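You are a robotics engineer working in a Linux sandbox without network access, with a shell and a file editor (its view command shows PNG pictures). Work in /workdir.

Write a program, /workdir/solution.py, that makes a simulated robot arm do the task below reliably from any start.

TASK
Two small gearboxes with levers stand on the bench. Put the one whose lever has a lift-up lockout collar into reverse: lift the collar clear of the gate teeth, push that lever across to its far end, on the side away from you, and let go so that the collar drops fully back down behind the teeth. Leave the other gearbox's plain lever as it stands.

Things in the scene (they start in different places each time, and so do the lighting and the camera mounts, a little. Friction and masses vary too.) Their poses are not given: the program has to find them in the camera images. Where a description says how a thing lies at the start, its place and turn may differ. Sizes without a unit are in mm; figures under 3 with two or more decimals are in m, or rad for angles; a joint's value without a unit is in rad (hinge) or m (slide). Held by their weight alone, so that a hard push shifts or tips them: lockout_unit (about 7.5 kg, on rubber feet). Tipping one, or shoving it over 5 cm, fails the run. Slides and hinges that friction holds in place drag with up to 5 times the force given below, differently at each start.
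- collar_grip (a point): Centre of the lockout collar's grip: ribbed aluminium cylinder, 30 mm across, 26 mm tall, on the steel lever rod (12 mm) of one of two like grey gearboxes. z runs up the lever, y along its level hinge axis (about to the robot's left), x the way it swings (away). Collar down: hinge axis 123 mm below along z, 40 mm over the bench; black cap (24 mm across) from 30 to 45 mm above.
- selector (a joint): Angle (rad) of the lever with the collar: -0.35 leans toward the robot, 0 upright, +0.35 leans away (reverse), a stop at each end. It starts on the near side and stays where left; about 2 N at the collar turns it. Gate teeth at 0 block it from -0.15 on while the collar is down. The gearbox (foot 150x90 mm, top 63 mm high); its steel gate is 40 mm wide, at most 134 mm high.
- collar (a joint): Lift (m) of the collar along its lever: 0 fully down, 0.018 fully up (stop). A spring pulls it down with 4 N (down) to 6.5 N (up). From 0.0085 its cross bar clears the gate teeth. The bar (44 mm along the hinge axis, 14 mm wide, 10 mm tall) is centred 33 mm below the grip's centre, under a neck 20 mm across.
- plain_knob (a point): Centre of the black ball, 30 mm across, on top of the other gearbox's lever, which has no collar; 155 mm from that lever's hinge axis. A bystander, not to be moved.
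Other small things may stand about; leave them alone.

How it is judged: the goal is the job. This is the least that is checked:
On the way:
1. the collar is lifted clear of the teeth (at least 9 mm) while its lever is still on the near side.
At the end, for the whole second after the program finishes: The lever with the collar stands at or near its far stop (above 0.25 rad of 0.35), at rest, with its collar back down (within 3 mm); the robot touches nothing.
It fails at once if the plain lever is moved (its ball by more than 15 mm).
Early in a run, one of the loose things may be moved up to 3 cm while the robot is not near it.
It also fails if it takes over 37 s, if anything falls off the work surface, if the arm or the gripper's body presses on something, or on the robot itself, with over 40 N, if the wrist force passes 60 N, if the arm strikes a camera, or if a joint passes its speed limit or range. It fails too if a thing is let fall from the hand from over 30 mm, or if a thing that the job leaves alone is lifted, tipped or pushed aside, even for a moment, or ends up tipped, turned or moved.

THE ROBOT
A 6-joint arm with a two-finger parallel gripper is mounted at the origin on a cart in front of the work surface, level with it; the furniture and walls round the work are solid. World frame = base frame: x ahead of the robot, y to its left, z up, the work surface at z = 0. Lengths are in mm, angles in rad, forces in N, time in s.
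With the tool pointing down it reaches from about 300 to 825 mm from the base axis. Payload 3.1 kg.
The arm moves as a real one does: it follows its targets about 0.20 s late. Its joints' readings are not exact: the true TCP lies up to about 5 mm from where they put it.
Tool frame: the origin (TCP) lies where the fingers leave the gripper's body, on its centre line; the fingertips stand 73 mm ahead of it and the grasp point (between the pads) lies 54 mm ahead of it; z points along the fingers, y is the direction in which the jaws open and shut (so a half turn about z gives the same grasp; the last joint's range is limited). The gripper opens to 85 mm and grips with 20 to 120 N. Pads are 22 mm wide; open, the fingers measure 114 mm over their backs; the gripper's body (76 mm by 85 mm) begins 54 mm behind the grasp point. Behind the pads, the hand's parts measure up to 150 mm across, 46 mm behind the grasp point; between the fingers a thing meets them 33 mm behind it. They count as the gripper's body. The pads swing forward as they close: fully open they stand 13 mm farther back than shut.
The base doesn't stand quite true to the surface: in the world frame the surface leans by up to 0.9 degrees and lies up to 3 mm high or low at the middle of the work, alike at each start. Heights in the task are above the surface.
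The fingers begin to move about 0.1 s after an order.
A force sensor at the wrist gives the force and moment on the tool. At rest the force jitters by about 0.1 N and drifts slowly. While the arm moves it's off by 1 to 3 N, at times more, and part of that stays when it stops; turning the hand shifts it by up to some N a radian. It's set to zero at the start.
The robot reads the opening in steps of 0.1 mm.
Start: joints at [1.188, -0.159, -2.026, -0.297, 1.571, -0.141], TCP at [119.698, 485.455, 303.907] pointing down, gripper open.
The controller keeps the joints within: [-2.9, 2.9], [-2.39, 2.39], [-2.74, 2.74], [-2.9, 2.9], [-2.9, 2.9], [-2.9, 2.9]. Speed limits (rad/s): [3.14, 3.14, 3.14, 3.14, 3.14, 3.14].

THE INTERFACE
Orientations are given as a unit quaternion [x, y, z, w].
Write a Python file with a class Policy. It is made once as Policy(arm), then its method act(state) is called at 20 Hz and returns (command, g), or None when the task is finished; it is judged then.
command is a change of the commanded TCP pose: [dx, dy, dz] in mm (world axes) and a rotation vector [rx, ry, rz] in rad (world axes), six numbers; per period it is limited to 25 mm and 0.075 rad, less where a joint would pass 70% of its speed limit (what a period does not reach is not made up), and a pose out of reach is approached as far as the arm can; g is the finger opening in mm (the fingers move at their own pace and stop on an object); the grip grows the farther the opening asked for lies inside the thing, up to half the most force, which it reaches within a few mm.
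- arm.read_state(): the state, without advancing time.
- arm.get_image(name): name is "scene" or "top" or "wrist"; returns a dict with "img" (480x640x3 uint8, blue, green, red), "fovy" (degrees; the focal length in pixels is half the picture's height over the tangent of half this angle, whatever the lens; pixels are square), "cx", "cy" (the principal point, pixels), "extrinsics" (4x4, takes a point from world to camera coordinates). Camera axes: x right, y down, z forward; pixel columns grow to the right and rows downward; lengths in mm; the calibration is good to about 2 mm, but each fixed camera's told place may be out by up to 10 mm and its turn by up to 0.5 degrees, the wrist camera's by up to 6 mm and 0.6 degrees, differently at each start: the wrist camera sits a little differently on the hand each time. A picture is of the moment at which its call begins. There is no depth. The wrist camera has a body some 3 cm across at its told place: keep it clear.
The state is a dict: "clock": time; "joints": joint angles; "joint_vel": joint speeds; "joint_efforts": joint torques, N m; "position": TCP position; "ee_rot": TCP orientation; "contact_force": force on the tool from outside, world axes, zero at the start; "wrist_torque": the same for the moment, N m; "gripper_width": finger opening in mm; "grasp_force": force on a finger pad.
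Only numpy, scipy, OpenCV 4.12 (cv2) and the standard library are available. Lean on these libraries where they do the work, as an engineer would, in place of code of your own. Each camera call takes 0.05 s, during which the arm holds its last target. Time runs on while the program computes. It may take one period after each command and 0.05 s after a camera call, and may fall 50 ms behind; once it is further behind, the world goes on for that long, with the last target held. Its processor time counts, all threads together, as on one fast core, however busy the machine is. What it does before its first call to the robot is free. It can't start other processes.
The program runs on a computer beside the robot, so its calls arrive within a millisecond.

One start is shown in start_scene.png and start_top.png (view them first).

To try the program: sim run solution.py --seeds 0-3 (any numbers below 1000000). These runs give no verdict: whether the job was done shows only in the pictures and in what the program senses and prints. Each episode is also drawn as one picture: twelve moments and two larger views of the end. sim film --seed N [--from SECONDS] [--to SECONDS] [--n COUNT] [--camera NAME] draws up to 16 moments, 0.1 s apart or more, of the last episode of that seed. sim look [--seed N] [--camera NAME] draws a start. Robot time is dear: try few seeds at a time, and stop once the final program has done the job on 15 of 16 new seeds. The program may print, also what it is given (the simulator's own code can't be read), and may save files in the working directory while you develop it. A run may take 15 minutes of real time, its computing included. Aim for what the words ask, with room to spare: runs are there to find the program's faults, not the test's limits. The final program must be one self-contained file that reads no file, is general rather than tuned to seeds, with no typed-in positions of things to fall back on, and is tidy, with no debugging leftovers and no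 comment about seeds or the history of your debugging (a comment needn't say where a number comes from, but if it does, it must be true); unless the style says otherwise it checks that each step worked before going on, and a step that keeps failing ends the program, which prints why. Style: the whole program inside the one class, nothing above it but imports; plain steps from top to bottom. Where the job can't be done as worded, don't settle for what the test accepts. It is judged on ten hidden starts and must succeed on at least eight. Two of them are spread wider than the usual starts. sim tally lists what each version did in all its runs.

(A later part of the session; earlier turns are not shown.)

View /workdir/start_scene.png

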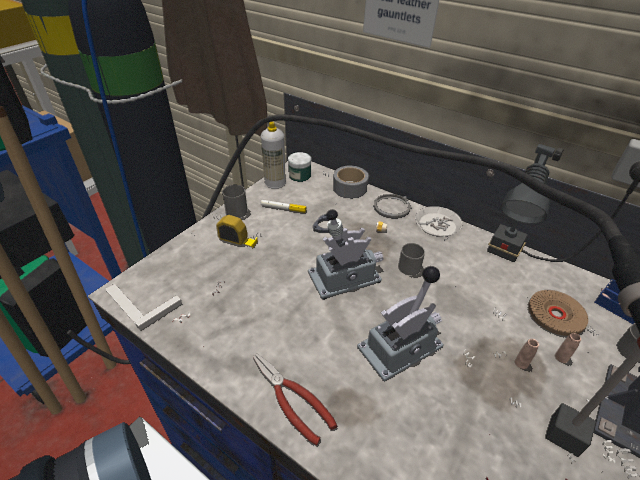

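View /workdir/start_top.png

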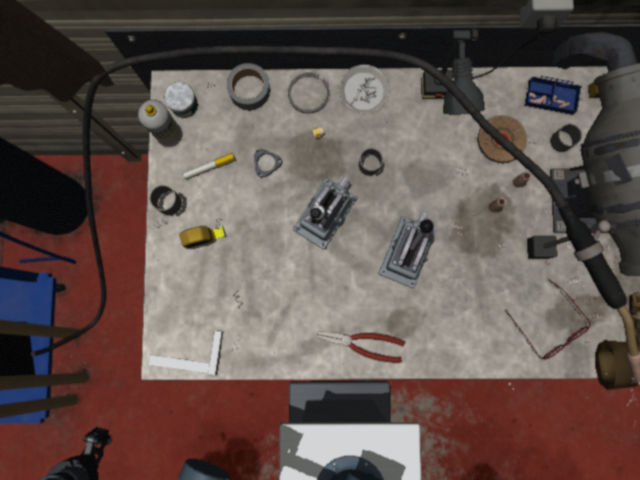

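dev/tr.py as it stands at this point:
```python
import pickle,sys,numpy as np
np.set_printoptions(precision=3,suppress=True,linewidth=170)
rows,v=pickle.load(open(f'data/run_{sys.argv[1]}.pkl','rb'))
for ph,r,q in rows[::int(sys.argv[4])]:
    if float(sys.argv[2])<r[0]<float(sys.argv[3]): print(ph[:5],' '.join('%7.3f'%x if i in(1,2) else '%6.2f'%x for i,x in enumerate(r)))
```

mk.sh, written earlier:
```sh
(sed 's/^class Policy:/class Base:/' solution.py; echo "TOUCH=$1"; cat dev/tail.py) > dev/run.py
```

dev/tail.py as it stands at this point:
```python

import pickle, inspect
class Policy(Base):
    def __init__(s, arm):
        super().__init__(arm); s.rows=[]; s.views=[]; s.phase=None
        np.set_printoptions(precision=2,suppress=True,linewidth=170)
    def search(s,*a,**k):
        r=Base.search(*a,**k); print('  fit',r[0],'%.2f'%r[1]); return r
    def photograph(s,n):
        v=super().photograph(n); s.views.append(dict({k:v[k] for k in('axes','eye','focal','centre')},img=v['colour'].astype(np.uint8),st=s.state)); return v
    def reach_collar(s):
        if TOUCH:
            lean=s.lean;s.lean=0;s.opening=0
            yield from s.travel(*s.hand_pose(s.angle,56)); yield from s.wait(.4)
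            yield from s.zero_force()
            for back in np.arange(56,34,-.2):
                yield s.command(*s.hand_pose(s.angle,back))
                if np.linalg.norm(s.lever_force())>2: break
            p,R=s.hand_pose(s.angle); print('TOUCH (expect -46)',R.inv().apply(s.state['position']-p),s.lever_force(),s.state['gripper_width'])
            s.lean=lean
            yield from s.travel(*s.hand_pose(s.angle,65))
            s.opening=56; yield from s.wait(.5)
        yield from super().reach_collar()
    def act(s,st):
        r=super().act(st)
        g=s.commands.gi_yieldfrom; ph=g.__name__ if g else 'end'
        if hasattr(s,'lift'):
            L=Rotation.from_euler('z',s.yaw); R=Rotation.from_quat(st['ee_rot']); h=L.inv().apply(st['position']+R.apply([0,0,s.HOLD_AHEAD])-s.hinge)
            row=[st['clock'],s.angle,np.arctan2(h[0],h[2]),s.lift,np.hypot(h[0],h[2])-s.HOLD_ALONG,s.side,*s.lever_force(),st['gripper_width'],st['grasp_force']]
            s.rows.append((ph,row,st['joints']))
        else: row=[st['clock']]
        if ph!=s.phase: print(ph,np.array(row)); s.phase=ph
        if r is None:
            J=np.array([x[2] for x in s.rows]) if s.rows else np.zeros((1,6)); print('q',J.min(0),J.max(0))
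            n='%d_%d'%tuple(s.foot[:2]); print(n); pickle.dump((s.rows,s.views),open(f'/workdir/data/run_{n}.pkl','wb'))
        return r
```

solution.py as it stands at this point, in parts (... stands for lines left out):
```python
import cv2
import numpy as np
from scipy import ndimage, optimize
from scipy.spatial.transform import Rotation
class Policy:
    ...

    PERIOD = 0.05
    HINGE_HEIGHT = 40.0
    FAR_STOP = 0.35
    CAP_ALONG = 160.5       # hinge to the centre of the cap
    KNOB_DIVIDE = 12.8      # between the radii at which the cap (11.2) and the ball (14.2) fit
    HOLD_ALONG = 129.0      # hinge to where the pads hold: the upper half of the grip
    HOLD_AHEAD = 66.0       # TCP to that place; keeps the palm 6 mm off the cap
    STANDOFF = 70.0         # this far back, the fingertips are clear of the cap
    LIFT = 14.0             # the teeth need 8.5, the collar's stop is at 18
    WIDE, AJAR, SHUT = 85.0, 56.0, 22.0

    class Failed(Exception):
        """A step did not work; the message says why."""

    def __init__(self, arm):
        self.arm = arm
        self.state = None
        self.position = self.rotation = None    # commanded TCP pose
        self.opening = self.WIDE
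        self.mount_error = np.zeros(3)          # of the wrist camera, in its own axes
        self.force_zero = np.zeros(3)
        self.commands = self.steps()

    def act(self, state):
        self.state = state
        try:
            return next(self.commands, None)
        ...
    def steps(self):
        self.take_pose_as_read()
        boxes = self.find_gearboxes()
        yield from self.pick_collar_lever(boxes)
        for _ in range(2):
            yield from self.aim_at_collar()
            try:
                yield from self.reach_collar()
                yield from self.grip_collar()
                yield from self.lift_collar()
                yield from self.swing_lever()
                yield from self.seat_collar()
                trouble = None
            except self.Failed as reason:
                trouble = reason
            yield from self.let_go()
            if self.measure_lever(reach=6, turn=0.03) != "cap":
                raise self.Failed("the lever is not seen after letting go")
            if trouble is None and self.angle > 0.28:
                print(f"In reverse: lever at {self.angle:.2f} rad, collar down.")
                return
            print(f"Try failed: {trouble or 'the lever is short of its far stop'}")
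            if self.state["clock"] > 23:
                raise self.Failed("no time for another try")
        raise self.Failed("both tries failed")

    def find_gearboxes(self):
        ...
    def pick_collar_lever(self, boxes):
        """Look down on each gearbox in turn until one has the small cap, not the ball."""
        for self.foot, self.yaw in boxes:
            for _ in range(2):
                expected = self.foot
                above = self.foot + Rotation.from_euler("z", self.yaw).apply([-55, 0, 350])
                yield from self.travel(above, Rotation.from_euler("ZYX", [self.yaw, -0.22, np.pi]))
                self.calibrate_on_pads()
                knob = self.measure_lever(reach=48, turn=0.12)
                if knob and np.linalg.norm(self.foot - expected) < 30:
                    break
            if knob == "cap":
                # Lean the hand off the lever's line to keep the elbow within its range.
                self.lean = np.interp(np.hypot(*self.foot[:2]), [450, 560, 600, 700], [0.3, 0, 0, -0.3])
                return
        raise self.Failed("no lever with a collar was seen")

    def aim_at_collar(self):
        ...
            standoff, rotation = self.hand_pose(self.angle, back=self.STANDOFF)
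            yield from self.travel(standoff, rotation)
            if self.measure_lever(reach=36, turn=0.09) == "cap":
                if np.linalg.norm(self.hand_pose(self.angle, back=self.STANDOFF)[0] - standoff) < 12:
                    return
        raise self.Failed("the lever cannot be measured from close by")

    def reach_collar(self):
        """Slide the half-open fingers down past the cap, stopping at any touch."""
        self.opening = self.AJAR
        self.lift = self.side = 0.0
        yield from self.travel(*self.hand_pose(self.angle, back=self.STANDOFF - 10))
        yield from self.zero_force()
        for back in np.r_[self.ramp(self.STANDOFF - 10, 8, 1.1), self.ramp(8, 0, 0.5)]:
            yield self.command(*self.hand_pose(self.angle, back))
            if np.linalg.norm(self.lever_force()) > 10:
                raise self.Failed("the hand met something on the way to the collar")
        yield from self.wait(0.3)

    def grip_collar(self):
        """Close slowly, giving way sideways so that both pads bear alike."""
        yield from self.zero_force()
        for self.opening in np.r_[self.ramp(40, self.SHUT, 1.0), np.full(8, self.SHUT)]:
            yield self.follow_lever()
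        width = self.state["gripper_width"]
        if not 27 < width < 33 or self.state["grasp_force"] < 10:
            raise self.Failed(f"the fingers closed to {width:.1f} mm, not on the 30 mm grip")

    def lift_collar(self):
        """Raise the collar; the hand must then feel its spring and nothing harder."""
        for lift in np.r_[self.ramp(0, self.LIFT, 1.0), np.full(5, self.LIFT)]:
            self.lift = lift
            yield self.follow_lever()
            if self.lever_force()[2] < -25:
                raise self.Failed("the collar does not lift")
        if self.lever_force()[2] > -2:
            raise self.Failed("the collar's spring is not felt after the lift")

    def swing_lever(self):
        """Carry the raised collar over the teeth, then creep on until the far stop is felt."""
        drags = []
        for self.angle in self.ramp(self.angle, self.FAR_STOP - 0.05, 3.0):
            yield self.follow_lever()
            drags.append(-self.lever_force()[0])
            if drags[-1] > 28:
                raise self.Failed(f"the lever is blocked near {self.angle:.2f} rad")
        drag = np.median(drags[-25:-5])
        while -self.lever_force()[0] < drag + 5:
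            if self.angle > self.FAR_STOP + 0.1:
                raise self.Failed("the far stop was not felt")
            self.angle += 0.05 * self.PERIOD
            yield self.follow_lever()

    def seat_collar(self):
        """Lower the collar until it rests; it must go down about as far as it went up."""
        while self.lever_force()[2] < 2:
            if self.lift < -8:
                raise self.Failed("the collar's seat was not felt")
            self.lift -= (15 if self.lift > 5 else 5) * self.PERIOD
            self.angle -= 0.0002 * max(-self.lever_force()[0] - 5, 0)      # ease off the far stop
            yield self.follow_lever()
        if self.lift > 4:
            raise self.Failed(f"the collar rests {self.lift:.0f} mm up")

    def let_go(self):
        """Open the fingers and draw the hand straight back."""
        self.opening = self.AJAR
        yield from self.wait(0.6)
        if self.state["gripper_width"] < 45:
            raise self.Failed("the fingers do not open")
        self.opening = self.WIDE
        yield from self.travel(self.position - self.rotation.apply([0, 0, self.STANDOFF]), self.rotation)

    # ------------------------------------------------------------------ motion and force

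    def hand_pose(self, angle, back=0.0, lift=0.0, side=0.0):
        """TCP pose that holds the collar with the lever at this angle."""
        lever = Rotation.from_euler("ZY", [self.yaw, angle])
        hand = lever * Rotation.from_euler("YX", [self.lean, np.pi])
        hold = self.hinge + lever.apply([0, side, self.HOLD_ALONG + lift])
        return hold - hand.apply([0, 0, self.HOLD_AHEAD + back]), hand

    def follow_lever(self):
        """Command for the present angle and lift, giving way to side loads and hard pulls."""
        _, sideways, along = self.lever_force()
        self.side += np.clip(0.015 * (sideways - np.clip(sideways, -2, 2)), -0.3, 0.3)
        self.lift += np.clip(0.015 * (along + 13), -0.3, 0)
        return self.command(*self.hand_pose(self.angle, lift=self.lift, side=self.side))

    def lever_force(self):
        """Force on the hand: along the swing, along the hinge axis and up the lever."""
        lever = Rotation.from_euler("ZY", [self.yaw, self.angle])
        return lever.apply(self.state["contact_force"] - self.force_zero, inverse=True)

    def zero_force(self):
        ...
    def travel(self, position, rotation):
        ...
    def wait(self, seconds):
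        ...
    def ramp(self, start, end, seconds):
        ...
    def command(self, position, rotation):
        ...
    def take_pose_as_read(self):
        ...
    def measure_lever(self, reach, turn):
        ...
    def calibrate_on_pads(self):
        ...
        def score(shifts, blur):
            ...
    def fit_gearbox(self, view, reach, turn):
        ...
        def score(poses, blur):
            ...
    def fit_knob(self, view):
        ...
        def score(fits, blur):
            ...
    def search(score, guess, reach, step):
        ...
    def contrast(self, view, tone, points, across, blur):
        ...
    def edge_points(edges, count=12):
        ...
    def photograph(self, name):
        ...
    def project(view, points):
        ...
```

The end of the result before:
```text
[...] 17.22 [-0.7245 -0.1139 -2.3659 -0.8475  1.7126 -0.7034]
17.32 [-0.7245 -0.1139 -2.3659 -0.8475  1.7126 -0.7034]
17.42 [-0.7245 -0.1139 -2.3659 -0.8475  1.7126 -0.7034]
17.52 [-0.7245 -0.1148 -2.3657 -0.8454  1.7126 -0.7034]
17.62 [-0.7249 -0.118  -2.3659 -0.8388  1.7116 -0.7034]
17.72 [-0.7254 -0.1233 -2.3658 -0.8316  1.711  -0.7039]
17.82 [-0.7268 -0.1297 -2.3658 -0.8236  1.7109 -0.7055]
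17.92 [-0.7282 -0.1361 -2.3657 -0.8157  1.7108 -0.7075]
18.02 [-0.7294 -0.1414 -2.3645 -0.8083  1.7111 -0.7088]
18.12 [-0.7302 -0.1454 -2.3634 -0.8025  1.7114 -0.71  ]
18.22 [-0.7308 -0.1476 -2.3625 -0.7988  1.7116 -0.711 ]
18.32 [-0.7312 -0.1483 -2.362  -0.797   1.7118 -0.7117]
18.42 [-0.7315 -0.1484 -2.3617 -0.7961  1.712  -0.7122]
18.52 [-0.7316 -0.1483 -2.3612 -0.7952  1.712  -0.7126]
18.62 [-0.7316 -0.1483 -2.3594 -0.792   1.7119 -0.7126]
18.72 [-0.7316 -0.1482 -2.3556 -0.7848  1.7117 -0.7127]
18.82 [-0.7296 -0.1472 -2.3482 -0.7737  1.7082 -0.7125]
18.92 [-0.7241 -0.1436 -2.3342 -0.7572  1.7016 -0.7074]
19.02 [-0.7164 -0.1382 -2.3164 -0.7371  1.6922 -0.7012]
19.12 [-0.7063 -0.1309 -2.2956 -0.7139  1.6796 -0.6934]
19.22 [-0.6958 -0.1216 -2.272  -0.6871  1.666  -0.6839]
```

```bash
cd /workdir; python3 - <<'E'
s=open('solution.py').read()
def sub(a,b,new):
    global s
    i=s.index(a);j=s.index(b,i);s=s[:i]+new+s[j:]
def rep(a,b):
    global s
    assert a in s,a
    s=s.replace(a,b)
sub('    def reach_collar','    def let_go','''    def reach_collar(self):
        """Slide the half-open fingers down past the cap, stopping at any touch."""
        self.opening = self.AJAR
        yield from self.travel(*self.hand_pose(self.angle, back=self.STANDOFF - 10))
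        yield from self.zero_force()
        for back in np.r_[self.ramp(self.STANDOFF - 10, 0, 1.4), np.zeros(6)]:
            yield self.command(*self.hand_pose(self.angle, back))
            self.check_untouched()

        # The joints have some play: work the last of the error out by the readings.
        target, rotation = self.hand_pose(self.angle)
        for _ in range(30):
            error = target - self.state["position"]
            if np.linalg.norm(error) < 1:
                break
            yield self.command(self.position + 0.1 * error, rotation)
            self.check_untouched()
        if np.linalg.norm(error) > 4:
            raise self.Failed("the hand does not settle at the collar")
        self.position = target

    def grip_collar(self):
        """Close slowly, giving way so that both pads bear alike."""
        self.lift = self.side = 0.0
        yield from self.zero_force()
        for opening in np.r_[self.ramp(38, self.SHUT, 1.2), np.full(4, self.SHUT)]:
            self.opening = opening
            yield self.follow_lever()
        width = self.state["gripper_width"]
        if not 25.5 < width < 33 or self.state["grasp_force"] < 10:
            raise self.Failed(f"the fingers closed to {width:.1f} mm, not on the 30 mm grip")
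        self.seat = self.hold_radius()

    def lift_collar(self):
        """Raise the collar until the readings show it up; the hand must then feel its spring."""
        for rise in np.diff(self.ramp(0, self.LIFT, 1.3), prepend=0):
            self.lift += rise
            yield self.follow_lever()
        for period in range(45):
            if period >= 5:     # the arm has caught up by now
                if abs(self.keep_collar_up()) < 1:
                    break
            yield self.follow_lever()
        else:
            raise self.Failed(f"the collar lifts only {self.hold_radius() - self.seat:.0f} mm")
        if self.lever_force()[2] > -2:
            raise self.Failed("the collar's spring is not felt after the lift")

    def swing_lever(self):
        """Carry the raised collar over the teeth, then creep on until the far stop is felt."""
        drags = []
        for angle in self.ramp(self.angle, self.FAR_STOP - 0.03, 3.2):
            self.angle = angle
            self.keep_collar_up()
            yield self.follow_lever(driving=True)
            drags.append(-self.lever_force()[0])
        drag = np.median(drags[-30:-10])
        while -self.lever_force()[0] < drag + 4:
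            if self.angle > self.FAR_STOP + 0.1:
                raise self.Failed("the far stop was not felt")
            self.angle += 0.05 * self.PERIOD
            self.keep_collar_up()
            yield self.follow_lever(driving=True)

    def seat_collar(self):
        """Lower the collar until it no longer hangs on the hand; it must be back where it began."""
        hanging = self.lever_force()[2]
        while self.lever_force()[2] < hanging + 8:
            height = self.hold_radius() - self.seat
            if self.lift < -15:
                raise self.Failed("the collar's seat was not felt")
            self.lift -= (15 if height > 6 else 7) * self.PERIOD
            yield self.follow_lever()
        height = self.hold_radius() - self.seat
        if height > 4:
            raise self.Failed(f"the collar rests {height:.0f} mm up")

''')
sub('    def follow_lever','    def lever_force','''    def follow_lever(self, driving=False):
        """Command for the present angle and lift, giving way to loads that do no work."""
        force = self.lever_force()
        if np.abs(force).max() > 24:
            raise self.Failed(f"the lever resists with {force.round()} N near {self.angle:.2f} rad")
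        allowed = np.array([5, 1.5, 13])
        give = 0.03 * (force - np.clip(force, -allowed, allowed))
        if not driving:
            self.angle += give[0] / self.HOLD_ALONG
        self.side += give[1]
        self.lift += give[2]
        return self.command(*self.hand_pose(self.angle, lift=self.lift, side=self.side))

    def keep_collar_up(self):
        """Trim the commanded lift by the readings; returns how far the collar is too low."""
        error = self.seat + self.LIFT - self.hold_radius()
        self.lift += 0.1 * error
        return error

    def hold_radius(self):
        """Distance from the hinge to where the pads hold, by the arm's readings."""
        ahead = Rotation.from_quat(self.state["ee_rot"]).apply([0, 0, self.HOLD_AHEAD])
        return np.linalg.norm(self.state["position"] + ahead - self.hinge)

    def check_untouched(self):
        if np.linalg.norm(self.lever_force()) > 10:
            raise self.Failed("the hand met something on the way to the collar")

''')
sub('            if self.measure_lever(reach=6','            print(f"Try failed','''            (angle, _, _), match = self.fit_knob(self.photograph("wrist"))
            if match > 0.4:
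                self.angle = angle
            if trouble is None and match > 0.4 and angle > 0.28:
                print(f"In reverse: lever at {angle:.2f} rad, collar down.")
                return
''')
rep("'the lever is short of its far stop'","'the lever is not seen at its far stop'")
rep('> 23:','> 20:')
rep('LIFT = 14.0 ','LIFT = 13.5 ')
rep('''        for self.foot, self.yaw in boxes:
''','''        for box in boxes:
            self.foot, self.yaw = box
''')
rep('keeps the palm 6 mm off the cap','keeps the palm off the cap')
open('solution.py','w').write(s)
t=open('dev/tail.py').read()
t=t.replace("            J=np.array","""            X=np.array([x[1] for x in s.rows if x[0]=='swing_lever']); Y=np.array([x[1] for x in s.rows if x[0][:4] in('grip','lift','swin','seat')])
            if len(X): G=X[X[:,2]<.2,4]-(s.seat-s.HOLD_ALONG); print('LIFT min %.1f max %.1f'%(G.min(),G.max()),'maxF',abs(Y[:,6:9]).max(0))
            J=np.array""")
open('dev/tail.py','w').write(t)
E
cat > dev/kin.py <<'E'
import sys,numpy as np;sys.path.insert(0,'.')
from solution import *
def q3(p,R):
    z=R.apply([0,0,1]);w=p-159.91*z;r=np.sqrt(w[0]**2+w[1]**2-70.29**2);q1=np.arctan2(w[1],w[0])-np.arctan2(70.29,r)
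    n=np.array([-np.sin(q1),np.cos(q1),0]);l=np.cross(z,n);l/=np.linalg.norm(l)
    r4=r-207.65*(l@[np.cos(q1),np.sin(q1),0]);z4=w[2]-207.65*l[2]-234.23
    c=(r4**2+z4**2-338.05**2-356.35**2)/2/338.05/356.35
    return -np.arccos(c) if abs(c)<1 else 0
P=Policy(None)
for x in(380,410,450,500,560,620,680,720,750):
    o=[]
    for y in(0,120,-120,280,-280):
        Q=[]
        for P.yaw in(-.75,0,.75):
            f=np.array([x,y,0.]);P.hinge=f+[0,0,40];P.lean=np.interp(np.hypot(x,y),[450,560,600,700],[.3,0,0,-.3])
            Q+=[q3(*P.hand_pose(a,b,l)) for a in(-.35,.37) for b,l in((0,0),(0,14),(70,0))]
            Q+=[q3(f+Rotation.from_euler('z',P.yaw).apply([-55,0,350]),Rotation.from_euler('ZYX',[P.yaw,-.22,np.pi]))]
        o.append('%5.2f..%5.2f'%(min(Q),max(Q)))
    print(x,*o,sep='   ')
E
python3 dev/kin.py; sh dev/mk.sh 0; sim run dev/run.py --seeds 1-3
```

```text
380   -2.62..-1.42   -2.58..-1.37   -2.58..-1.39   -2.47..-1.13   -2.47..-1.12
410   -2.56..-1.30   -2.52..-1.25   -2.51..-1.27   -2.46..-1.13   -2.46..-1.12
450   -2.47..-1.12   -2.46..-1.14   -2.46..-1.16   -2.44..-1.14   -2.44..-1.13
500   -2.46..-1.12   -2.45..-1.14   -2.44..-1.15   -2.37..-1.10   -2.37..-1.09
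560   -2.42..-1.13   -2.37..-1.08   -2.37..-1.09   -2.26..-0.99   -2.27..-0.98
620   -2.29..-0.95   -2.28..-0.97   -2.28..-0.97   -2.22..-1.04   -2.21..-1.03
680   -2.25..-1.01   -2.22..-1.02   -2.23..-1.03   -2.07..-0.84   -2.06..-0.84
720   -2.16..-0.91   -2.11..-0.86   -2.12..-0.86   -1.94..-0.55   -1.94..-0.55
750   -2.06..-0.71   -2.01..-0.64   -2.02..-0.64   -1.84.. 0.00   -1.85.. 0.00
seed 1: ran (24.11 s, 1.21 s of it while the program computed)
  peaks (forces smoothed over 0.04 s; joint_speed as a share of its limit): {'wrist_N': 18.85, 'joint_speed': 0.34}
  printed:
    pick_collar_lever [0.]
      fit [ 0.92 -3.73 -1.88] 0.95
      fit [568.22 102.53  -6.58  -0.14] 0.36
      fit [ 0.15  1.48 14.45] 0.68
      fit [0.06 0.03 0.06] 0.95
      fit [ 523.37 -237.42   -0.28    0.29] 0.40
      fit [-0.31  0.72 11.34] 0.84
    aim_at_collar [5.71]
      fit [ 523.85 -237.35   -0.67    0.29] 0.33
      fit [-0.32  0.57 11.6 ] 0.89
    reach_collar [7.51]
    grip_collar [10.41 -0.32 -0.32  0.    0.11  0.    0.18 -0.03  0.02 56.03  0.  ]
    lift_collar [11.96 -0.32 -0.32  0.05  0.25 -0.23 -0.67 -1.24  4.77 27.56 59.16]
    swing_lever [14.51 -0.31 -0.32 22.53 12.87 -7.16  3.34 -2.98 -6.1  27.43 59.45]
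    seat_collar [19.21  0.39  0.36 15.54 13.3   0.93 -9.93  3.76 -3.4  27.43 59.69]
    let_go [20.91  0.36  0.35 -0.81  1.01  1.66 -7.39  0.25  5.03 27.43 60.52]
      fit [ 0.35  0.15 11.62] 0.92
    In reverse: lever at 0.35 rad, collar down.
    end [22.76  0.35  0.36 -0.81 69.07  1.66  1.41 -0.06  2.44 85.02  0.  ]
    LIFT min 12.6 max 17.9 maxF [16.89 15.81  7.4 ]
    q [-0.72  0.01 -2.23 -0.88  1.32 -1.  ] [-0.38  0.43 -1.29  0.15  1.84 -0.64]
    523_-237
seed 2: ran (19.98 s, 0.93 s of it while the program computed)
  peaks (forces smoothed over 0.04 s; joint_speed as a share of its limit): {'wrist_N': 14.96, 'joint_speed': 0.25}
  printed:
    pick_collar_lever [0.]
      fit [ 3.34  1.35 -0.77] 0.99
      fit [565.63 162.83  -9.24   0.06] 0.44
      fit [-0.27  2.34 11.36] 0.90
    aim_at_collar [2.78]
      fit [565.73 162.67  -6.89   0.06] 0.39
      fit [-0.27  2.37 11.48] 0.96
    reach_collar [4.7]
    grip_collar [ 7.62 -0.27 -0.26  0.    0.33  0.    0.04 -0.05 -0.04 56.03  0.  ]
    lift_collar [ 9.17 -0.27 -0.26  0.05  0.33  0.   -2.19  0.01  5.   27.56 58.8 ]
    swing_lever [11.02 -0.27 -0.27 14.46 12.85  0.07 -0.23  1.26 -6.   27.56 59.42]
    seat_collar [15.07  0.36  0.35 13.03 13.69  0.07 -5.4   0.27 -4.96 27.56 59.55]
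    let_go [16.67  0.34  0.35 -2.22  1.12  0.05 -7.34 -0.25  3.51 27.56 60.45]
      fit [ 0.35  2.63 11.57] 0.95
    In reverse: lever at 0.35 rad, collar down.
    end [18.52  0.35  0.33 -2.22 67.86  0.05  0.39  0.25  0.15 85.02  0.  ]
    LIFT min 12.5 max 16.6 maxF [14.25  1.9   6.9 ]
    q [ 0.14  0.07 -2.23 -1.04  1.54  0.08] [ 0.18  0.53 -1.12  0.26  1.6   0.12]
    565_162
seed 3: ran (23.3 s, 1.55 s of it while the program computed)
  peaks (forces smoothed over 0.04 s; joint_speed as a share of its limit): {'wrist_N': 15.7, 'joint_speed': 0.32}
  printed:
    pick_collar_lever [0.]
      fit [-0.48  0.84 -4.25] 0.97
      fit [484.63  13.24  -5.78  -0.35] 0.49
      fit [-0.06  0.86 14.48] 0.64
      fit [-0.    0.07 -0.01] 0.98
      fit [ 467.   -241.67    0.45   -0.01] 0.47
      fit [-0.3   0.16 11.3 ] 0.78
    aim_at_collar [5.71]
      fit [ 467.8  -242.1    -1.98   -0.01] 0.48
      fit [-0.31  0.37 11.57] 0.84
    reach_collar [7.53]
    grip_collar [10.49 -0.31 -0.31  0.    0.06  0.   -0.25 -0.16  0.26 56.03  0.  ]
    lift_collar [12.04 -0.31 -0.31  0.05  0.22 -0.11 -0.86 -1.48  3.64 27.69 58.95]
    swing_lever [14.49 -0.31 -0.34 21.15 12.91 -5.9   3.37 -2.05 -6.06 27.69 59.42]
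    seat_collar [18.39  0.35  0.34 13.15 13.13 -1.01 -7.69  4.63 -6.06 27.56 60.75]
    let_go [19.99  0.33  0.34 -2.1   0.9   1.84 -7.13  3.85  2.49 27.56 61.57]
      fit [ 0.34  0.07 11.73] 0.90
    In reverse: lever at 0.34 rad, collar down.
    end [21.84  0.34  0.36 -2.1  67.44  1.84  0.4   0.03 -0.73 85.02  0.  ]
    LIFT min 12.7 max 18.3 maxF [13.53 12.77 13.88]
    q [-0.74 -0.17 -2.36 -0.85  1.37 -0.72] [-0.47  0.38 -1.31  0.26  1.72 -0.43]
    467_-242
seed 1 drawn, picture: /workdir/pics/film_13_1.png
seed 2 drawn, picture: /workdir/pics/film_13_2.png
seed 3 drawn, picture: /workdir/pics/film_13_3.png
3 run
```

```bash
cd /workdir; python3 dev/tr.py 523_-237 11.9 21 2; echo; python3 dev/tr.py 467_-242 14 16.5 2
```

```text
grip_  11.91  -0.317  -0.316   0.00   0.30  -0.23  -0.52  -1.72   2.93  27.56  58.99
lift_  12.01  -0.317  -0.316   0.20   0.23  -0.23  -0.81  -1.14   5.40  27.56  59.25
lift_  12.11  -0.317  -0.316   0.77   0.22  -0.23  -0.92  -1.00   5.76  27.56  59.30
lift_  12.21  -0.317  -0.316   1.70   0.22  -0.23  -0.88  -0.87   5.74  27.56  59.30
lift_  12.31  -0.317  -0.316   2.92   0.22  -0.23  -0.85  -0.89   5.72  27.56  59.30
lift_  12.41  -0.317  -0.316   4.36   0.20  -0.24  -0.03  -1.79   6.58  27.56  59.38
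lift_  12.51  -0.317  -0.317   5.94   0.29  -0.42   3.36  -5.90   3.07  27.56  59.09
lift_  12.61  -0.317  -0.320   7.56   0.59  -0.99   7.46 -12.08  -3.90  27.56  59.30
lift_  12.71  -0.315  -0.321   9.14   1.61  -1.75   7.49 -15.05  -3.47  27.56  59.37
lift_  12.81  -0.315  -0.321  10.58   2.69  -2.59   6.24 -15.25  -4.09  27.56  59.38
lift_  12.91  -0.314  -0.321  11.80   3.74  -3.35   6.18 -13.71  -4.39  27.56  59.37
lift_  13.01  -0.314  -0.321  12.73   4.63  -4.00   5.58 -12.13  -4.29  27.56  59.37
lift_  13.11  -0.314  -0.321  13.30   5.35  -4.54   5.43  -9.86  -4.53  27.56  59.38
lift_  13.21  -0.313  -0.321  13.50   5.88  -4.98   5.24  -8.46  -4.50  27.56  59.38
lift_  13.31  -0.313  -0.321  13.50   6.18  -5.33   5.24  -7.02  -4.82  27.56  59.39
lift_  13.41  -0.313  -0.321  13.50   6.26  -5.61   4.96  -6.03  -4.89  27.56  59.39
lift_  13.51  -0.313  -0.321  14.24   6.32  -5.83   4.75  -4.88  -4.72  27.56  59.40
lift_  13.61  -0.313  -0.321  15.72   6.37  -6.01   4.74  -4.31  -4.91  27.56  59.40
lift_  13.71  -0.313  -0.321  17.18   6.53  -6.17   4.85  -4.37  -5.19  27.56  59.41
lift_  13.81  -0.313  -0.321  18.49   7.45  -6.33   4.60  -4.23  -5.38  27.56  59.40
lift_  13.91  -0.313  -0.321  19.59   8.58  -6.48   4.30  -3.90  -5.43  27.56  59.40
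lift_  14.01  -0.313  -0.321  20.46   9.68  -6.61   4.12  -3.83  -5.55  27.56  59.41
lift_  14.11  -0.313  -0.321  21.12  10.65  -6.74   3.98  -3.65  -5.55  27.56  59.42
lift_  14.21  -0.313  -0.321  21.62  11.46  -6.85   3.86  -3.49  -5.58  27.56  59.43
lift_  14.31  -0.313  -0.320  21.99  12.08  -6.97   3.68  -3.36  -5.82  27.56  59.44
lift_  14.41  -0.313  -0.320  22.25  12.54  -7.07   3.43  -3.14  -5.92  27.56  59.45
swing  14.51  -0.313  -0.320  22.53  12.87  -7.16   3.34  -2.98  -6.10  27.43  59.45
swing  14.61  -0.310  -0.320  22.67  13.11  -7.25   3.28  -2.95  -6.00  27.43  59.45
swing  14.71  -0.304  -0.320  22.78  13.26  -7.33   2.82  -2.66  -6.04  27.43  59.46
swing  14.81  -0.295  -0.320  22.86  13.41  -7.35   1.62  -0.80  -6.24  27.43  59.46
swing  14.91  -0.283  -0.318  22.82  14.18  -7.29  -3.93   3.66  -6.28  27.43  59.47
swing  15.01  -0.268  -0.312  22.62  14.97  -6.99  -6.69   6.54  -6.64  27.43  59.47
swing  15.11  -0.251  -0.298  22.19  16.14  -6.62  -6.68   7.71  -6.96  27.43  59.48
swing  15.21  -0.231  -0.282  21.50  17.62  -6.22  -6.99   8.15  -7.40  27.43  59.48
swing  15.31  -0.209  -0.264  20.62  18.17  -5.81  -6.76   8.02  -7.10  27.43  59.52
swing  15.41  -0.185  -0.245  19.76  17.97  -5.48  -6.11   6.86  -6.36  27.43  59.53
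swing  15.51  -0.159  -0.224  19.00  17.42  -5.19  -6.06   6.40  -6.44  27.43  59.55
swing  15.61  -0.132  -0.201  18.36  16.80  -4.94  -6.42   5.39  -6.54  27.43  59.56
swing  15.71  -0.103  -0.177  17.84  16.17  -4.70  -6.50   5.44  -6.39  27.43  59.60
swing  15.81  -0.074  -0.152  17.45  15.52  -4.44  -5.85   5.63  -6.44  27.43  59.61
swing  15.91  -0.043  -0.125  17.18  15.01  -4.20  -5.85   5.53  -6.00  27.43  59.60
swing  16.01  -0.012  -0.096  16.99  14.60  -3.97  -5.76   5.15  -5.62  27.43  59.61
swing  16.11   0.019  -0.067  16.86  14.30  -3.75  -6.32   5.36  -5.92  27.43  59.61
swing  16.21   0.050  -0.037  16.78  14.09  -3.47  -5.83   5.98  -5.66  27.43  59.61
swing  16.31   0.080  -0.007  16.74  13.95  -3.19  -5.11   6.22  -5.20  27.43  59.61
swing  16.41   0.110   0.023  16.71  13.86  -2.93  -5.14   5.81  -5.32  27.43  59.61
swing  16.51   0.139   0.052  16.70  13.81  -2.67  -5.70   5.65  -5.44  27.43  59.61
swing  16.61   0.166   0.081  16.69  13.77  -2.42  -4.95   5.56  -4.97  27.43  59.61
swing  16.71   0.192   0.110  16.69  13.77  -2.16  -5.07   5.89  -4.81  27.43  59.61
swing  16.81   0.216   0.137  16.68  13.77  -1.89  -4.98   6.08  -4.63  27.43  59.61
swing  16.91   0.238   0.162  16.68  13.74  -1.65  -4.61   5.55  -4.42  27.43  59.61
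swing  17.01   0.258   0.186  16.69  13.74  -1.40  -4.75   5.55  -4.09  27.43  59.62
swing  17.11   0.275   0.208  16.69  13.72  -1.15  -4.77   5.77  -4.19  27.43  59.63
swing  17.21   0.290   0.228  16.70  13.70  -0.90  -4.63   5.33  -4.65  27.43  59.65
swing  17.31   0.301   0.246  16.71  13.72  -0.73  -4.35   4.37  -4.57  27.43  59.60
swing  17.41   0.311   0.261  16.71  13.73  -0.57  -4.79   4.14  -4.43  27.43  59.60
swing  17.51   0.317   0.273  16.71  13.76  -0.41  -4.43   4.03  -4.36  27.43  59.60
swing  17.61   0.320   0.283  16.71  13.78  -0.25  -4.83   4.14  -4.09  27.43  59.60
swing  17.71   0.322   0.289  16.70  13.80  -0.10  -4.25   4.06  -4.13  27.43  59.60
swing  17.81   0.327   0.293  16.68  13.84   0.03  -4.56   3.63  -3.93  27.43  59.61
swing  17.91   0.332   0.297  16.66  13.89   0.15  -4.42   3.38  -3.96  27.43  59.62
swing  18.01   0.337   0.301  16.63  13.91   0.25  -4.57   3.15  -4.04  27.43  59.62
swing  18.11   0.342   0.306  16.60  13.90   0.34  -4.32   2.90  -3.84  27.43  59.62
swing  18.21   0.347   0.311  16.56  13.92   0.41  -4.41   2.69  -3.84  27.43  59.62
swing  18.31   0.352   0.316  16.53  13.92   0.47  -4.32   2.50  -3.86  27.43  59.63
swing  18.41   0.357   0.321  16.49  13.93   0.52  -4.36   2.20  -3.64  27.43  59.63
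swing  18.51   0.362   0.326  16.46  13.93   0.57  -4.63   2.42  -3.64  27.43  59.63
swing  18.61   0.367   0.331  16.42  13.93   0.62  -4.38   2.40  -3.52  27.43  59.64
swing  18.71   0.372   0.336  16.38  13.94   0.65  -4.50   1.90  -3.47  27.43  59.64
swing  18.81   0.378   0.341  16.34  13.94   0.69  -4.39   2.12  -3.37  27.43  59.65
swing  18.91   0.383   0.346  16.31  13.93   0.72  -4.44   1.88  -3.33  27.43  59.64
swing  19.01   0.388   0.351  16.28  13.90   0.75  -4.55   2.00  -3.30  27.43  59.64
swing  19.11   0.393   0.354  16.26  13.74   0.81  -6.86   2.73  -3.46  27.43  59.67
seat_  19.21   0.394   0.355  15.54  13.30   0.93  -9.93   3.76  -3.40  27.43  59.69
seat_  19.31   0.391   0.357  14.04  12.89   1.10 -12.45   4.62  -3.29  27.43  59.67
seat_  19.41   0.387   0.357  12.54  12.30   1.30 -12.81   4.84  -3.49  27.43  59.67
seat_  19.51   0.383   0.357  11.04  12.41   1.51 -13.01   5.03  -3.16  27.43  59.64
seat_  19.61   0.379   0.358   9.54  11.23   1.75 -15.89   5.31  -2.52  27.43  59.67
seat_  19.71   0.373   0.359   8.04   7.99   1.84 -16.89   2.25  -2.66  27.43  59.71
seat_  19.81   0.369   0.358   6.54   6.74   1.84 -13.94   1.32  -1.95  27.43  59.75
seat_  19.91   0.365   0.356   5.84   5.63   1.84 -10.91   0.37  -1.79  27.43  59.79
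seat_  20.01   0.364   0.355   5.14   4.69   1.84  -8.44  -0.77  -1.69  27.43  59.84
seat_  20.11   0.363   0.354   4.44   4.00   1.84  -6.52  -1.38  -1.63  27.43  59.86
seat_  20.21   0.362   0.354   3.74   3.40   1.83  -5.27  -1.81  -1.31  27.43  59.88
seat_  20.31   0.362   0.353   3.04   2.78   1.79  -4.51  -2.28  -1.46  27.43  59.89
seat_  20.41   0.362   0.353   2.34   2.15   1.75  -4.21  -2.27  -1.32  27.43  59.90
seat_  20.51   0.362   0.353   1.64   1.48   1.70  -4.04  -2.33  -1.02  27.43  59.91
seat_  20.61   0.362   0.353   0.94   1.12   1.66  -4.93  -1.86   0.11  27.43  60.03
seat_  20.71   0.362   0.354   0.24   1.09   1.66  -5.79  -1.00   2.12  27.43  60.21
seat_  20.81   0.361   0.354  -0.46   1.03   1.66  -6.76  -0.33   3.69  27.43  60.37
let_g  20.91   0.361   0.354  -0.81   1.01   1.66  -7.39   0.25   5.03  27.43  60.52

lift_  14.09  -0.313  -0.342  19.68  10.32  -5.71   3.03  -2.63  -5.54  27.69  59.39
lift_  14.19  -0.313  -0.342  20.22  11.20  -5.77   3.29  -2.49  -5.81  27.69  59.40
lift_  14.29  -0.313  -0.342  20.61  11.93  -5.82   3.37  -2.27  -6.00  27.69  59.41
lift_  14.39  -0.313  -0.342  20.89  12.50  -5.87   3.26  -2.29  -5.89  27.69  59.42
swing  14.49  -0.313  -0.342  21.15  12.91  -5.90   3.37  -2.05  -6.06  27.69  59.42
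swing  14.59  -0.310  -0.342  21.27  13.21  -5.94   3.23  -2.04  -6.02  27.69  59.43
swing  14.69  -0.304  -0.341  21.34  13.39  -5.97   2.59  -1.91  -6.20  27.69  59.44
swing  14.79  -0.295  -0.338  21.33  13.98  -5.97  -1.31   0.87  -6.68  27.56  59.48
swing  14.89  -0.283  -0.321  21.03  15.68  -5.95  -1.78   0.94  -6.66  27.56  59.48
swing  14.99  -0.268  -0.299  20.27  18.11  -5.88  -2.58   3.92  -7.03  27.56  59.50
swing  15.09  -0.251  -0.288  19.28  18.55  -5.72  -1.75   4.56 -13.88  27.56  60.01
swing  15.19  -0.231  -0.272  18.32  18.52  -5.35  -2.06   8.03 -11.00  27.56  60.28
swing  15.29  -0.209  -0.252  17.37  18.48  -4.92  -3.08   8.82  -7.56  27.56  60.62
swing  15.39  -0.185  -0.231  16.45  18.17  -4.44  -2.44   9.44  -6.77  27.56  60.72
swing  15.49  -0.160  -0.210  15.68  17.39  -4.04  -2.56   8.07  -6.38  27.56  60.74
swing  15.59  -0.132  -0.187  15.05  16.68  -3.69  -2.89   7.15  -6.75  27.56  60.75
swing  15.69  -0.103  -0.163  14.55  16.06  -3.40  -2.27   6.11  -6.57  27.56  60.76
swing  15.79  -0.074  -0.136  14.17  15.52  -3.15  -2.29   5.51  -6.68  27.56  60.76
swing  15.89  -0.043  -0.109  13.87  15.09  -2.94  -2.46   4.65  -6.58  27.56  60.77
swing  15.99  -0.012  -0.080  13.65  14.77  -2.79  -2.17   3.84  -6.78  27.56  60.77
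swing  16.09   0.019  -0.050  13.47  14.52  -2.66  -3.11   3.72  -6.78  27.56  60.77
swing  16.19   0.050  -0.020  13.34  14.34  -2.55  -2.33   2.98  -6.41  27.56  60.78
swing  16.29   0.080   0.011  13.24  14.22  -2.47  -2.55   2.91  -5.76  27.56  60.79
swing  16.39   0.110   0.041  13.15  14.12  -2.40  -2.83   2.52  -6.00  27.56  60.79
swing  16.49   0.139   0.071  13.09  14.04  -2.33  -2.37   2.47  -6.51  27.56  60.80
```

```bash
cd /workdir; python3 - <<'E'
s=open('solution.py').read()
def sub(a,b,new):
    global s
    i=s.index(a);j=s.index(b,i);s=s[:i]+new+s[j:]
def rep(a,b):
    global s
    assert a in s,a
    s=s.replace(a,b)
sub('        for rise in np.diff','        if self.lever_force()[2] > -2','''        deadline = self.state["clock"] + 5
        while self.keep_collar_up() > 1.5:
            if self.state["clock"] > deadline:
                raise self.Failed(f"the collar lifts only {self.hold_radius() - self.seat:.0f} mm")
            yield self.follow_lever()
''')
rep('self.lift += 0.1 * error','self.lift += min(0.1 * error, 8 * self.PERIOD)')
rep('self.FAR_STOP + 0.1:','self.FAR_STOP + 0.15:')
rep('''        self.position = target
''','''        self.position = target      # commands are relative, so the correction stays in them
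''')
rep('''        self.force_zero = np.zeros(3)
''','''        self.force_zero = np.zeros(3)
        self.foot = self.yaw = self.hinge = None    # the gearbox last measured
        self.angle = None                       # of its lever: measured, or commanded while held
        self.lean = 0.0                         # of the hand from the lever's line
        self.lift = self.side = 0.0             # commanded shifts up the lever and along the hinge
        self.seat = None                        # hold_radius() with the collar down
''')
rep('self.foot = self.yaw = self.hinge = None    # the gearbox last measured','self.foot = self.yaw = None             # pose of the gearbox last measured\n        self.hinge = None')
open('solution.py','w').write(s)
E
sh dev/mk.sh 0; sim run dev/run.py --seeds 20-25 | grep -v -e '^    [a-z_]* \[' -e drawn
```

```text
seed 20: stopped at 0.05 s: the program stopped with an error, or used up its computing time (0.05 s)
  peaks (forces smoothed over 0.04 s; joint_speed as a share of its limit): {'wrist_N': 0.03, 'joint_speed': 0.0}
  printed:
    Traceback (most recent call last):
      File "/workdir/dev/run.py", line 442, in act
        L=Rotation.from_euler('z',s.yaw); R=Rotation.from_quat(st['ee_rot']); h=L.inv().apply(st['position']+R.apply([0,0,s.HOLD_AHEAD])-s.hinge)
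                                                                                              ~~~~~~~~~~~~~~~~~~~~~~~~~~~~~~~~~~~~~~~~~~^~~~~~~~
    TypeError: unsupported operand type(s) for -: 'float' and 'NoneType'
seed 21: stopped at 0.05 s: the program stopped with an error, or used up its computing time (0.05 s)
  peaks (forces smoothed over 0.04 s; joint_speed as a share of its limit): {'wrist_N': 0.03, 'joint_speed': 0.0}
  printed:
    Traceback (most recent call last):
      File "/workdir/dev/run.py", line 442, in act
        L=Rotation.from_euler('z',s.yaw); R=Rotation.from_quat(st['ee_rot']); h=L.inv().apply(st['position']+R.apply([0,0,s.HOLD_AHEAD])-s.hinge)
                                                                                              ~~~~~~~~~~~~~~~~~~~~~~~~~~~~~~~~~~~~~~~~~~^~~~~~~~
    TypeError: unsupported operand type(s) for -: 'float' and 'NoneType'
seed 22: stopped at 0.05 s: the program stopped with an error, or used up its computing time (0.05 s)
  peaks (forces smoothed over 0.04 s; joint_speed as a share of its limit): {'wrist_N': 0.03, 'joint_speed': 0.0}
  printed:
    Traceback (most recent call last):
      File "/workdir/dev/run.py", line 442, in act
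        L=Rotation.from_euler('z',s.yaw); R=Rotation.from_quat(st['ee_rot']); h=L.inv().apply(st['position']+R.apply([0,0,s.HOLD_AHEAD])-s.hinge)
                                                                                              ~~~~~~~~~~~~~~~~~~~~~~~~~~~~~~~~~~~~~~~~~~^~~~~~~~
    TypeError: unsupported operand type(s) for -: 'float' and 'NoneType'
seed 23: stopped at 0.05 s: the program stopped with an error, or used up its computing time (0.05 s)
  peaks (forces smoothed over 0.04 s; joint_speed as a share of its limit): {'wrist_N': 0.03, 'joint_speed': 0.0}
  printed:
    Traceback (most recent call last):
      File "/workdir/dev/run.py", line 442, in act
        L=Rotation.from_euler('z',s.yaw); R=Rotation.from_quat(st['ee_rot']); h=L.inv().apply(st['position']+R.apply([0,0,s.HOLD_AHEAD])-s.hinge)
                                                                                              ~~~~~~~~~~~~~~~~~~~~~~~~~~~~~~~~~~~~~~~~~~^~~~~~~~
    TypeError: unsupported operand type(s) for -: 'float' and 'NoneType'
seed 24: stopped at 0.05 s: the program stopped with an error, or used up its computing time (0.05 s)
  peaks (forces smoothed over 0.04 s; joint_speed as a share of its limit): {'wrist_N': 0.03, 'joint_speed': 0.0}
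  printed:
    Traceback (most recent call last):
      File "/workdir/dev/run.py", line 442, in act
        L=Rotation.from_euler('z',s.yaw); R=Rotation.from_quat(st['ee_rot']); h=L.inv().apply(st['position']+R.apply([0,0,s.HOLD_AHEAD])-s.hinge)
                                                                                              ~~~~~~~~~~~~~~~~~~~~~~~~~~~~~~~~~~~~~~~~~~^~~~~~~~
    TypeError: unsupported operand type(s) for -: 'float' and 'NoneType'
seed 25: stopped at 0.05 s: the program stopped with an error, or used up its computing time (0.05 s)
  peaks (forces smoothed over 0.04 s; joint_speed as a share of its limit): {'wrist_N': 0.03, 'joint_speed': 0.0}
  printed:
    Traceback (most recent call last):
      File "/workdir/dev/run.py", line 442, in act
        L=Rotation.from_euler('z',s.yaw); R=Rotation.from_quat(st['ee_rot']); h=L.inv().apply(st['position']+R.apply([0,0,s.HOLD_AHEAD])-s.hinge)
                                                                                              ~~~~~~~~~~~~~~~~~~~~~~~~~~~~~~~~~~~~~~~~~~^~~~~~~~
    TypeError: unsupported operand type(s) for -: 'float' and 'NoneType'
6 run
```

```bash
cd /workdir; sed -i "s/if hasattr(s,'lift'):/if s.hinge is not None:/" dev/tail.py; sh dev/mk.sh 0; sim run dev/run.py --seeds 20-25 | grep -v -e '^    [a-z_]* \[[ 0-9.]*\]' -e drawn -e '_collar' -e 'end \['
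```

```text
seed 20: ran (20.6 s, 1.0 s of it while the program computed)
  peaks (forces smoothed over 0.04 s; joint_speed as a share of its limit): {'wrist_N': 17.39, 'joint_speed': 0.27}
  printed:
      fit [-0.07  0.8  -4.69] 0.97
      fit [535.82  95.37  -6.1   -0.21] 0.33
      fit [-0.22  1.23 11.57] 0.82
      fit [536.19  94.87  -6.48  -0.21] 0.39
      fit [-0.22  1.27 11.57] 0.90
    swing_lever [11.75 -0.22 -0.25 18.55 12.16  1.7   3.82  3.21 -5.85 27.56 59.4 ]
    let_go [17.4   0.34  0.35 -1.43  1.58 -1.25 -7.89 -1.79  0.88 27.56 61.76]
      fit [ 0.34  1.75 11.75] 0.90
    In reverse: lever at 0.34 rad, collar down.
    LIFT min 12.0 max 18.3 maxF [14.68  5.53 11.79]
    q [-0.01 -0.27 -2.27 -0.86  1.5   0.18] [ 0.09  0.42 -1.26  0.27  1.65  0.29]
    536_94
seed 21: ran (20.13 s, 0.88 s of it while the program computed)
  peaks (forces smoothed over 0.04 s; joint_speed as a share of its limit): {'wrist_N': 17.76, 'joint_speed': 0.28}
  printed:
      fit [-2.03  1.21 -3.74] 0.98
      fit [644.47  77.3   -7.35  -0.27] 0.40
      fit [-0.24  2.44 11.51] 0.91
      fit [644.72  77.6   -6.39  -0.27] 0.38
      fit [-0.24  2.54 11.65] 0.92
    swing_lever [11.31 -0.24 -0.24 13.55 12.18  0.11 -2.66  0.37 -6.12 27.69 59.38]
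    let_go [16.86  0.31  0.34 -2.63  0.55  1.76 -8.01  2.41  1.61 27.69 60.5 ]
      fit [ 0.34  2.38 11.72] 0.92
    In reverse: lever at 0.34 rad, collar down.
    LIFT min 12.0 max 17.9 maxF [17.97  5.33  7.01]
    q [-0.03  0.09 -2.1  -1.2   1.43  0.25] [ 0.09  0.58 -1.17  0.03  1.62  0.35]
    644_77
seed 22: ran (22.79 s, 1.29 s of it while the program computed)
  peaks (forces smoothed over 0.04 s; joint_speed as a share of its limit): {'wrist_N': 18.81, 'joint_speed': 0.27}
  printed:
      fit [0.66 1.46 0.23] 0.99
      fit [556.77 126.42  -7.3    0.24] 0.49
      fit [ 0.06  1.89 14.46] 0.70
      fit [-0.05  0.    0.17] 0.99
      fit [560.97 -58.08  -4.1    0.09] 0.48
      fit [-0.26  1.6  11.29] 0.92
      fit [560.74 -58.12  -3.19   0.09] 0.45
      fit [-0.26  1.7  11.45] 0.96
    swing_lever [14.08 -0.25 -0.28 21.03 12.33 -4.76  4.98 -1.96 -5.88 27.56 59.41]
    let_go [19.53  0.32  0.34 -4.68  0.53 -1.32  4.54 -0.37  2.73 27.43 62.07]
      fit [ 0.34  1.04 11.5 ] 0.96
    In reverse: lever at 0.34 rad, collar down.
    LIFT min 12.0 max 18.4 maxF [19.47  8.08 17.54]
    q [-0.3  -0.24 -2.3  -0.98  1.48 -0.38] [ 0.08  0.44 -1.26  0.2   1.67 -0.13]
    560_-58
seed 23: ran (20.8 s, 0.9 s of it while the program computed)
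  peaks (forces smoothed over 0.04 s; joint_speed as a share of its limit): {'wrist_N': 17.2, 'joint_speed': 0.36}
  printed:
      fit [ 1.68  0.73 -6.65] 0.99
      fit [623.37 257.66  -8.66  -0.06] 0.39
      fit [-0.26  2.35 11.39] 0.87
      fit [623.96 257.57  -8.16  -0.05] 0.40
      fit [-0.26  2.17 11.53] 0.96
    swing_lever [12.   -0.26 -0.27 13.6  11.4   0.   -1.81  0.06 -5.75 27.56 59.36]
    let_go [17.6   0.33  0.35 -1.19  0.56 -1.44 -6.43 -1.11  1.59 27.56 60.63]
      fit [ 0.35  2.53 11.64] 0.87
    In reverse: lever at 0.35 rad, collar down.
    LIFT min 11.5 max 18.1 maxF [15.62  5.52  7.51]
    q [ 0.25  0.15 -2.09 -1.34  1.36  0.3 ] [ 0.4   0.62 -1.16 -0.05  1.61  0.41]
    623_257
seed 24: ran (24.16 s, 1.51 s of it while the program computed)
  peaks (forces smoothed over 0.04 s; joint_speed as a share of its limit): {'wrist_N': 19.52, 'joint_speed': 0.28}
  printed:
      fit [-6.4  -3.61 -0.35] 0.95
      fit [530.92  77.79  -6.17  -0.11] 0.40
      fit [ 0.12  1.33 14.32] 0.86
      fit [ 0.03  0.09 -0.39] 0.95
      fit [ 613.53 -168.94   -2.35    0.23] 0.49
      fit [-0.22  0.55 11.47] 0.91
      fit [ 613.44 -169.08   -1.99    0.23] 0.47
      fit [-0.22  0.39 11.59] 0.91
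    swing_lever [14.74 -0.21 -0.23 22.98 12.27 -6.69  4.91 -1.97 -6.07 27.56 59.45]
    let_go [20.84  0.34  0.35 -1.54  0.5  -0.21 -6.52 -0.49  2.62 27.56 61.35]
      fit [ 0.35 -0.28 11.59] 0.96
    In reverse: lever at 0.35 rad, collar down.
    LIFT min 12.0 max 18.3 maxF [17.6  11.5  11.53]
    q [-0.51 -0.32 -2.15 -0.98  1.44 -0.71] [ 0.07  0.57 -1.13  0.1   1.79  0.13]
    613_-169
seed 25: ran (21.34 s, 0.89 s of it while the program computed)
  peaks (forces smoothed over 0.04 s; joint_speed as a share of its limit): {'wrist_N': 17.02, 'joint_speed': 0.24}
  printed:
      fit [ 2.41 -2.83 -1.68] 0.97
      fit [499.13 227.5   -7.33   0.1 ] 0.48
      fit [-0.3   1.02 11.41] 0.84
      fit [498.9  226.76  -7.28   0.11] 0.47
      fit [-0.3   1.1  11.51] 0.92
    swing_lever [11.93 -0.28 -0.31 18.05 12.35 -0.01  5.37  1.86 -5.88 27.56 59.39]
    let_go [18.03  0.35  0.35 -1.42  0.67 -3.04 -7.49 -0.52  2.53 27.56 60.4 ]
      fit [ 0.35  0.94 11.55] 0.96
    In reverse: lever at 0.35 rad, collar down.
    LIFT min 12.1 max 16.9 maxF [16.85  5.26  7.12]
    q [ 0.25 -0.29 -2.36 -1.04  1.5   0.14] [ 0.35  0.44 -1.23  0.28  1.63  0.24]
    498_226
6 run
```

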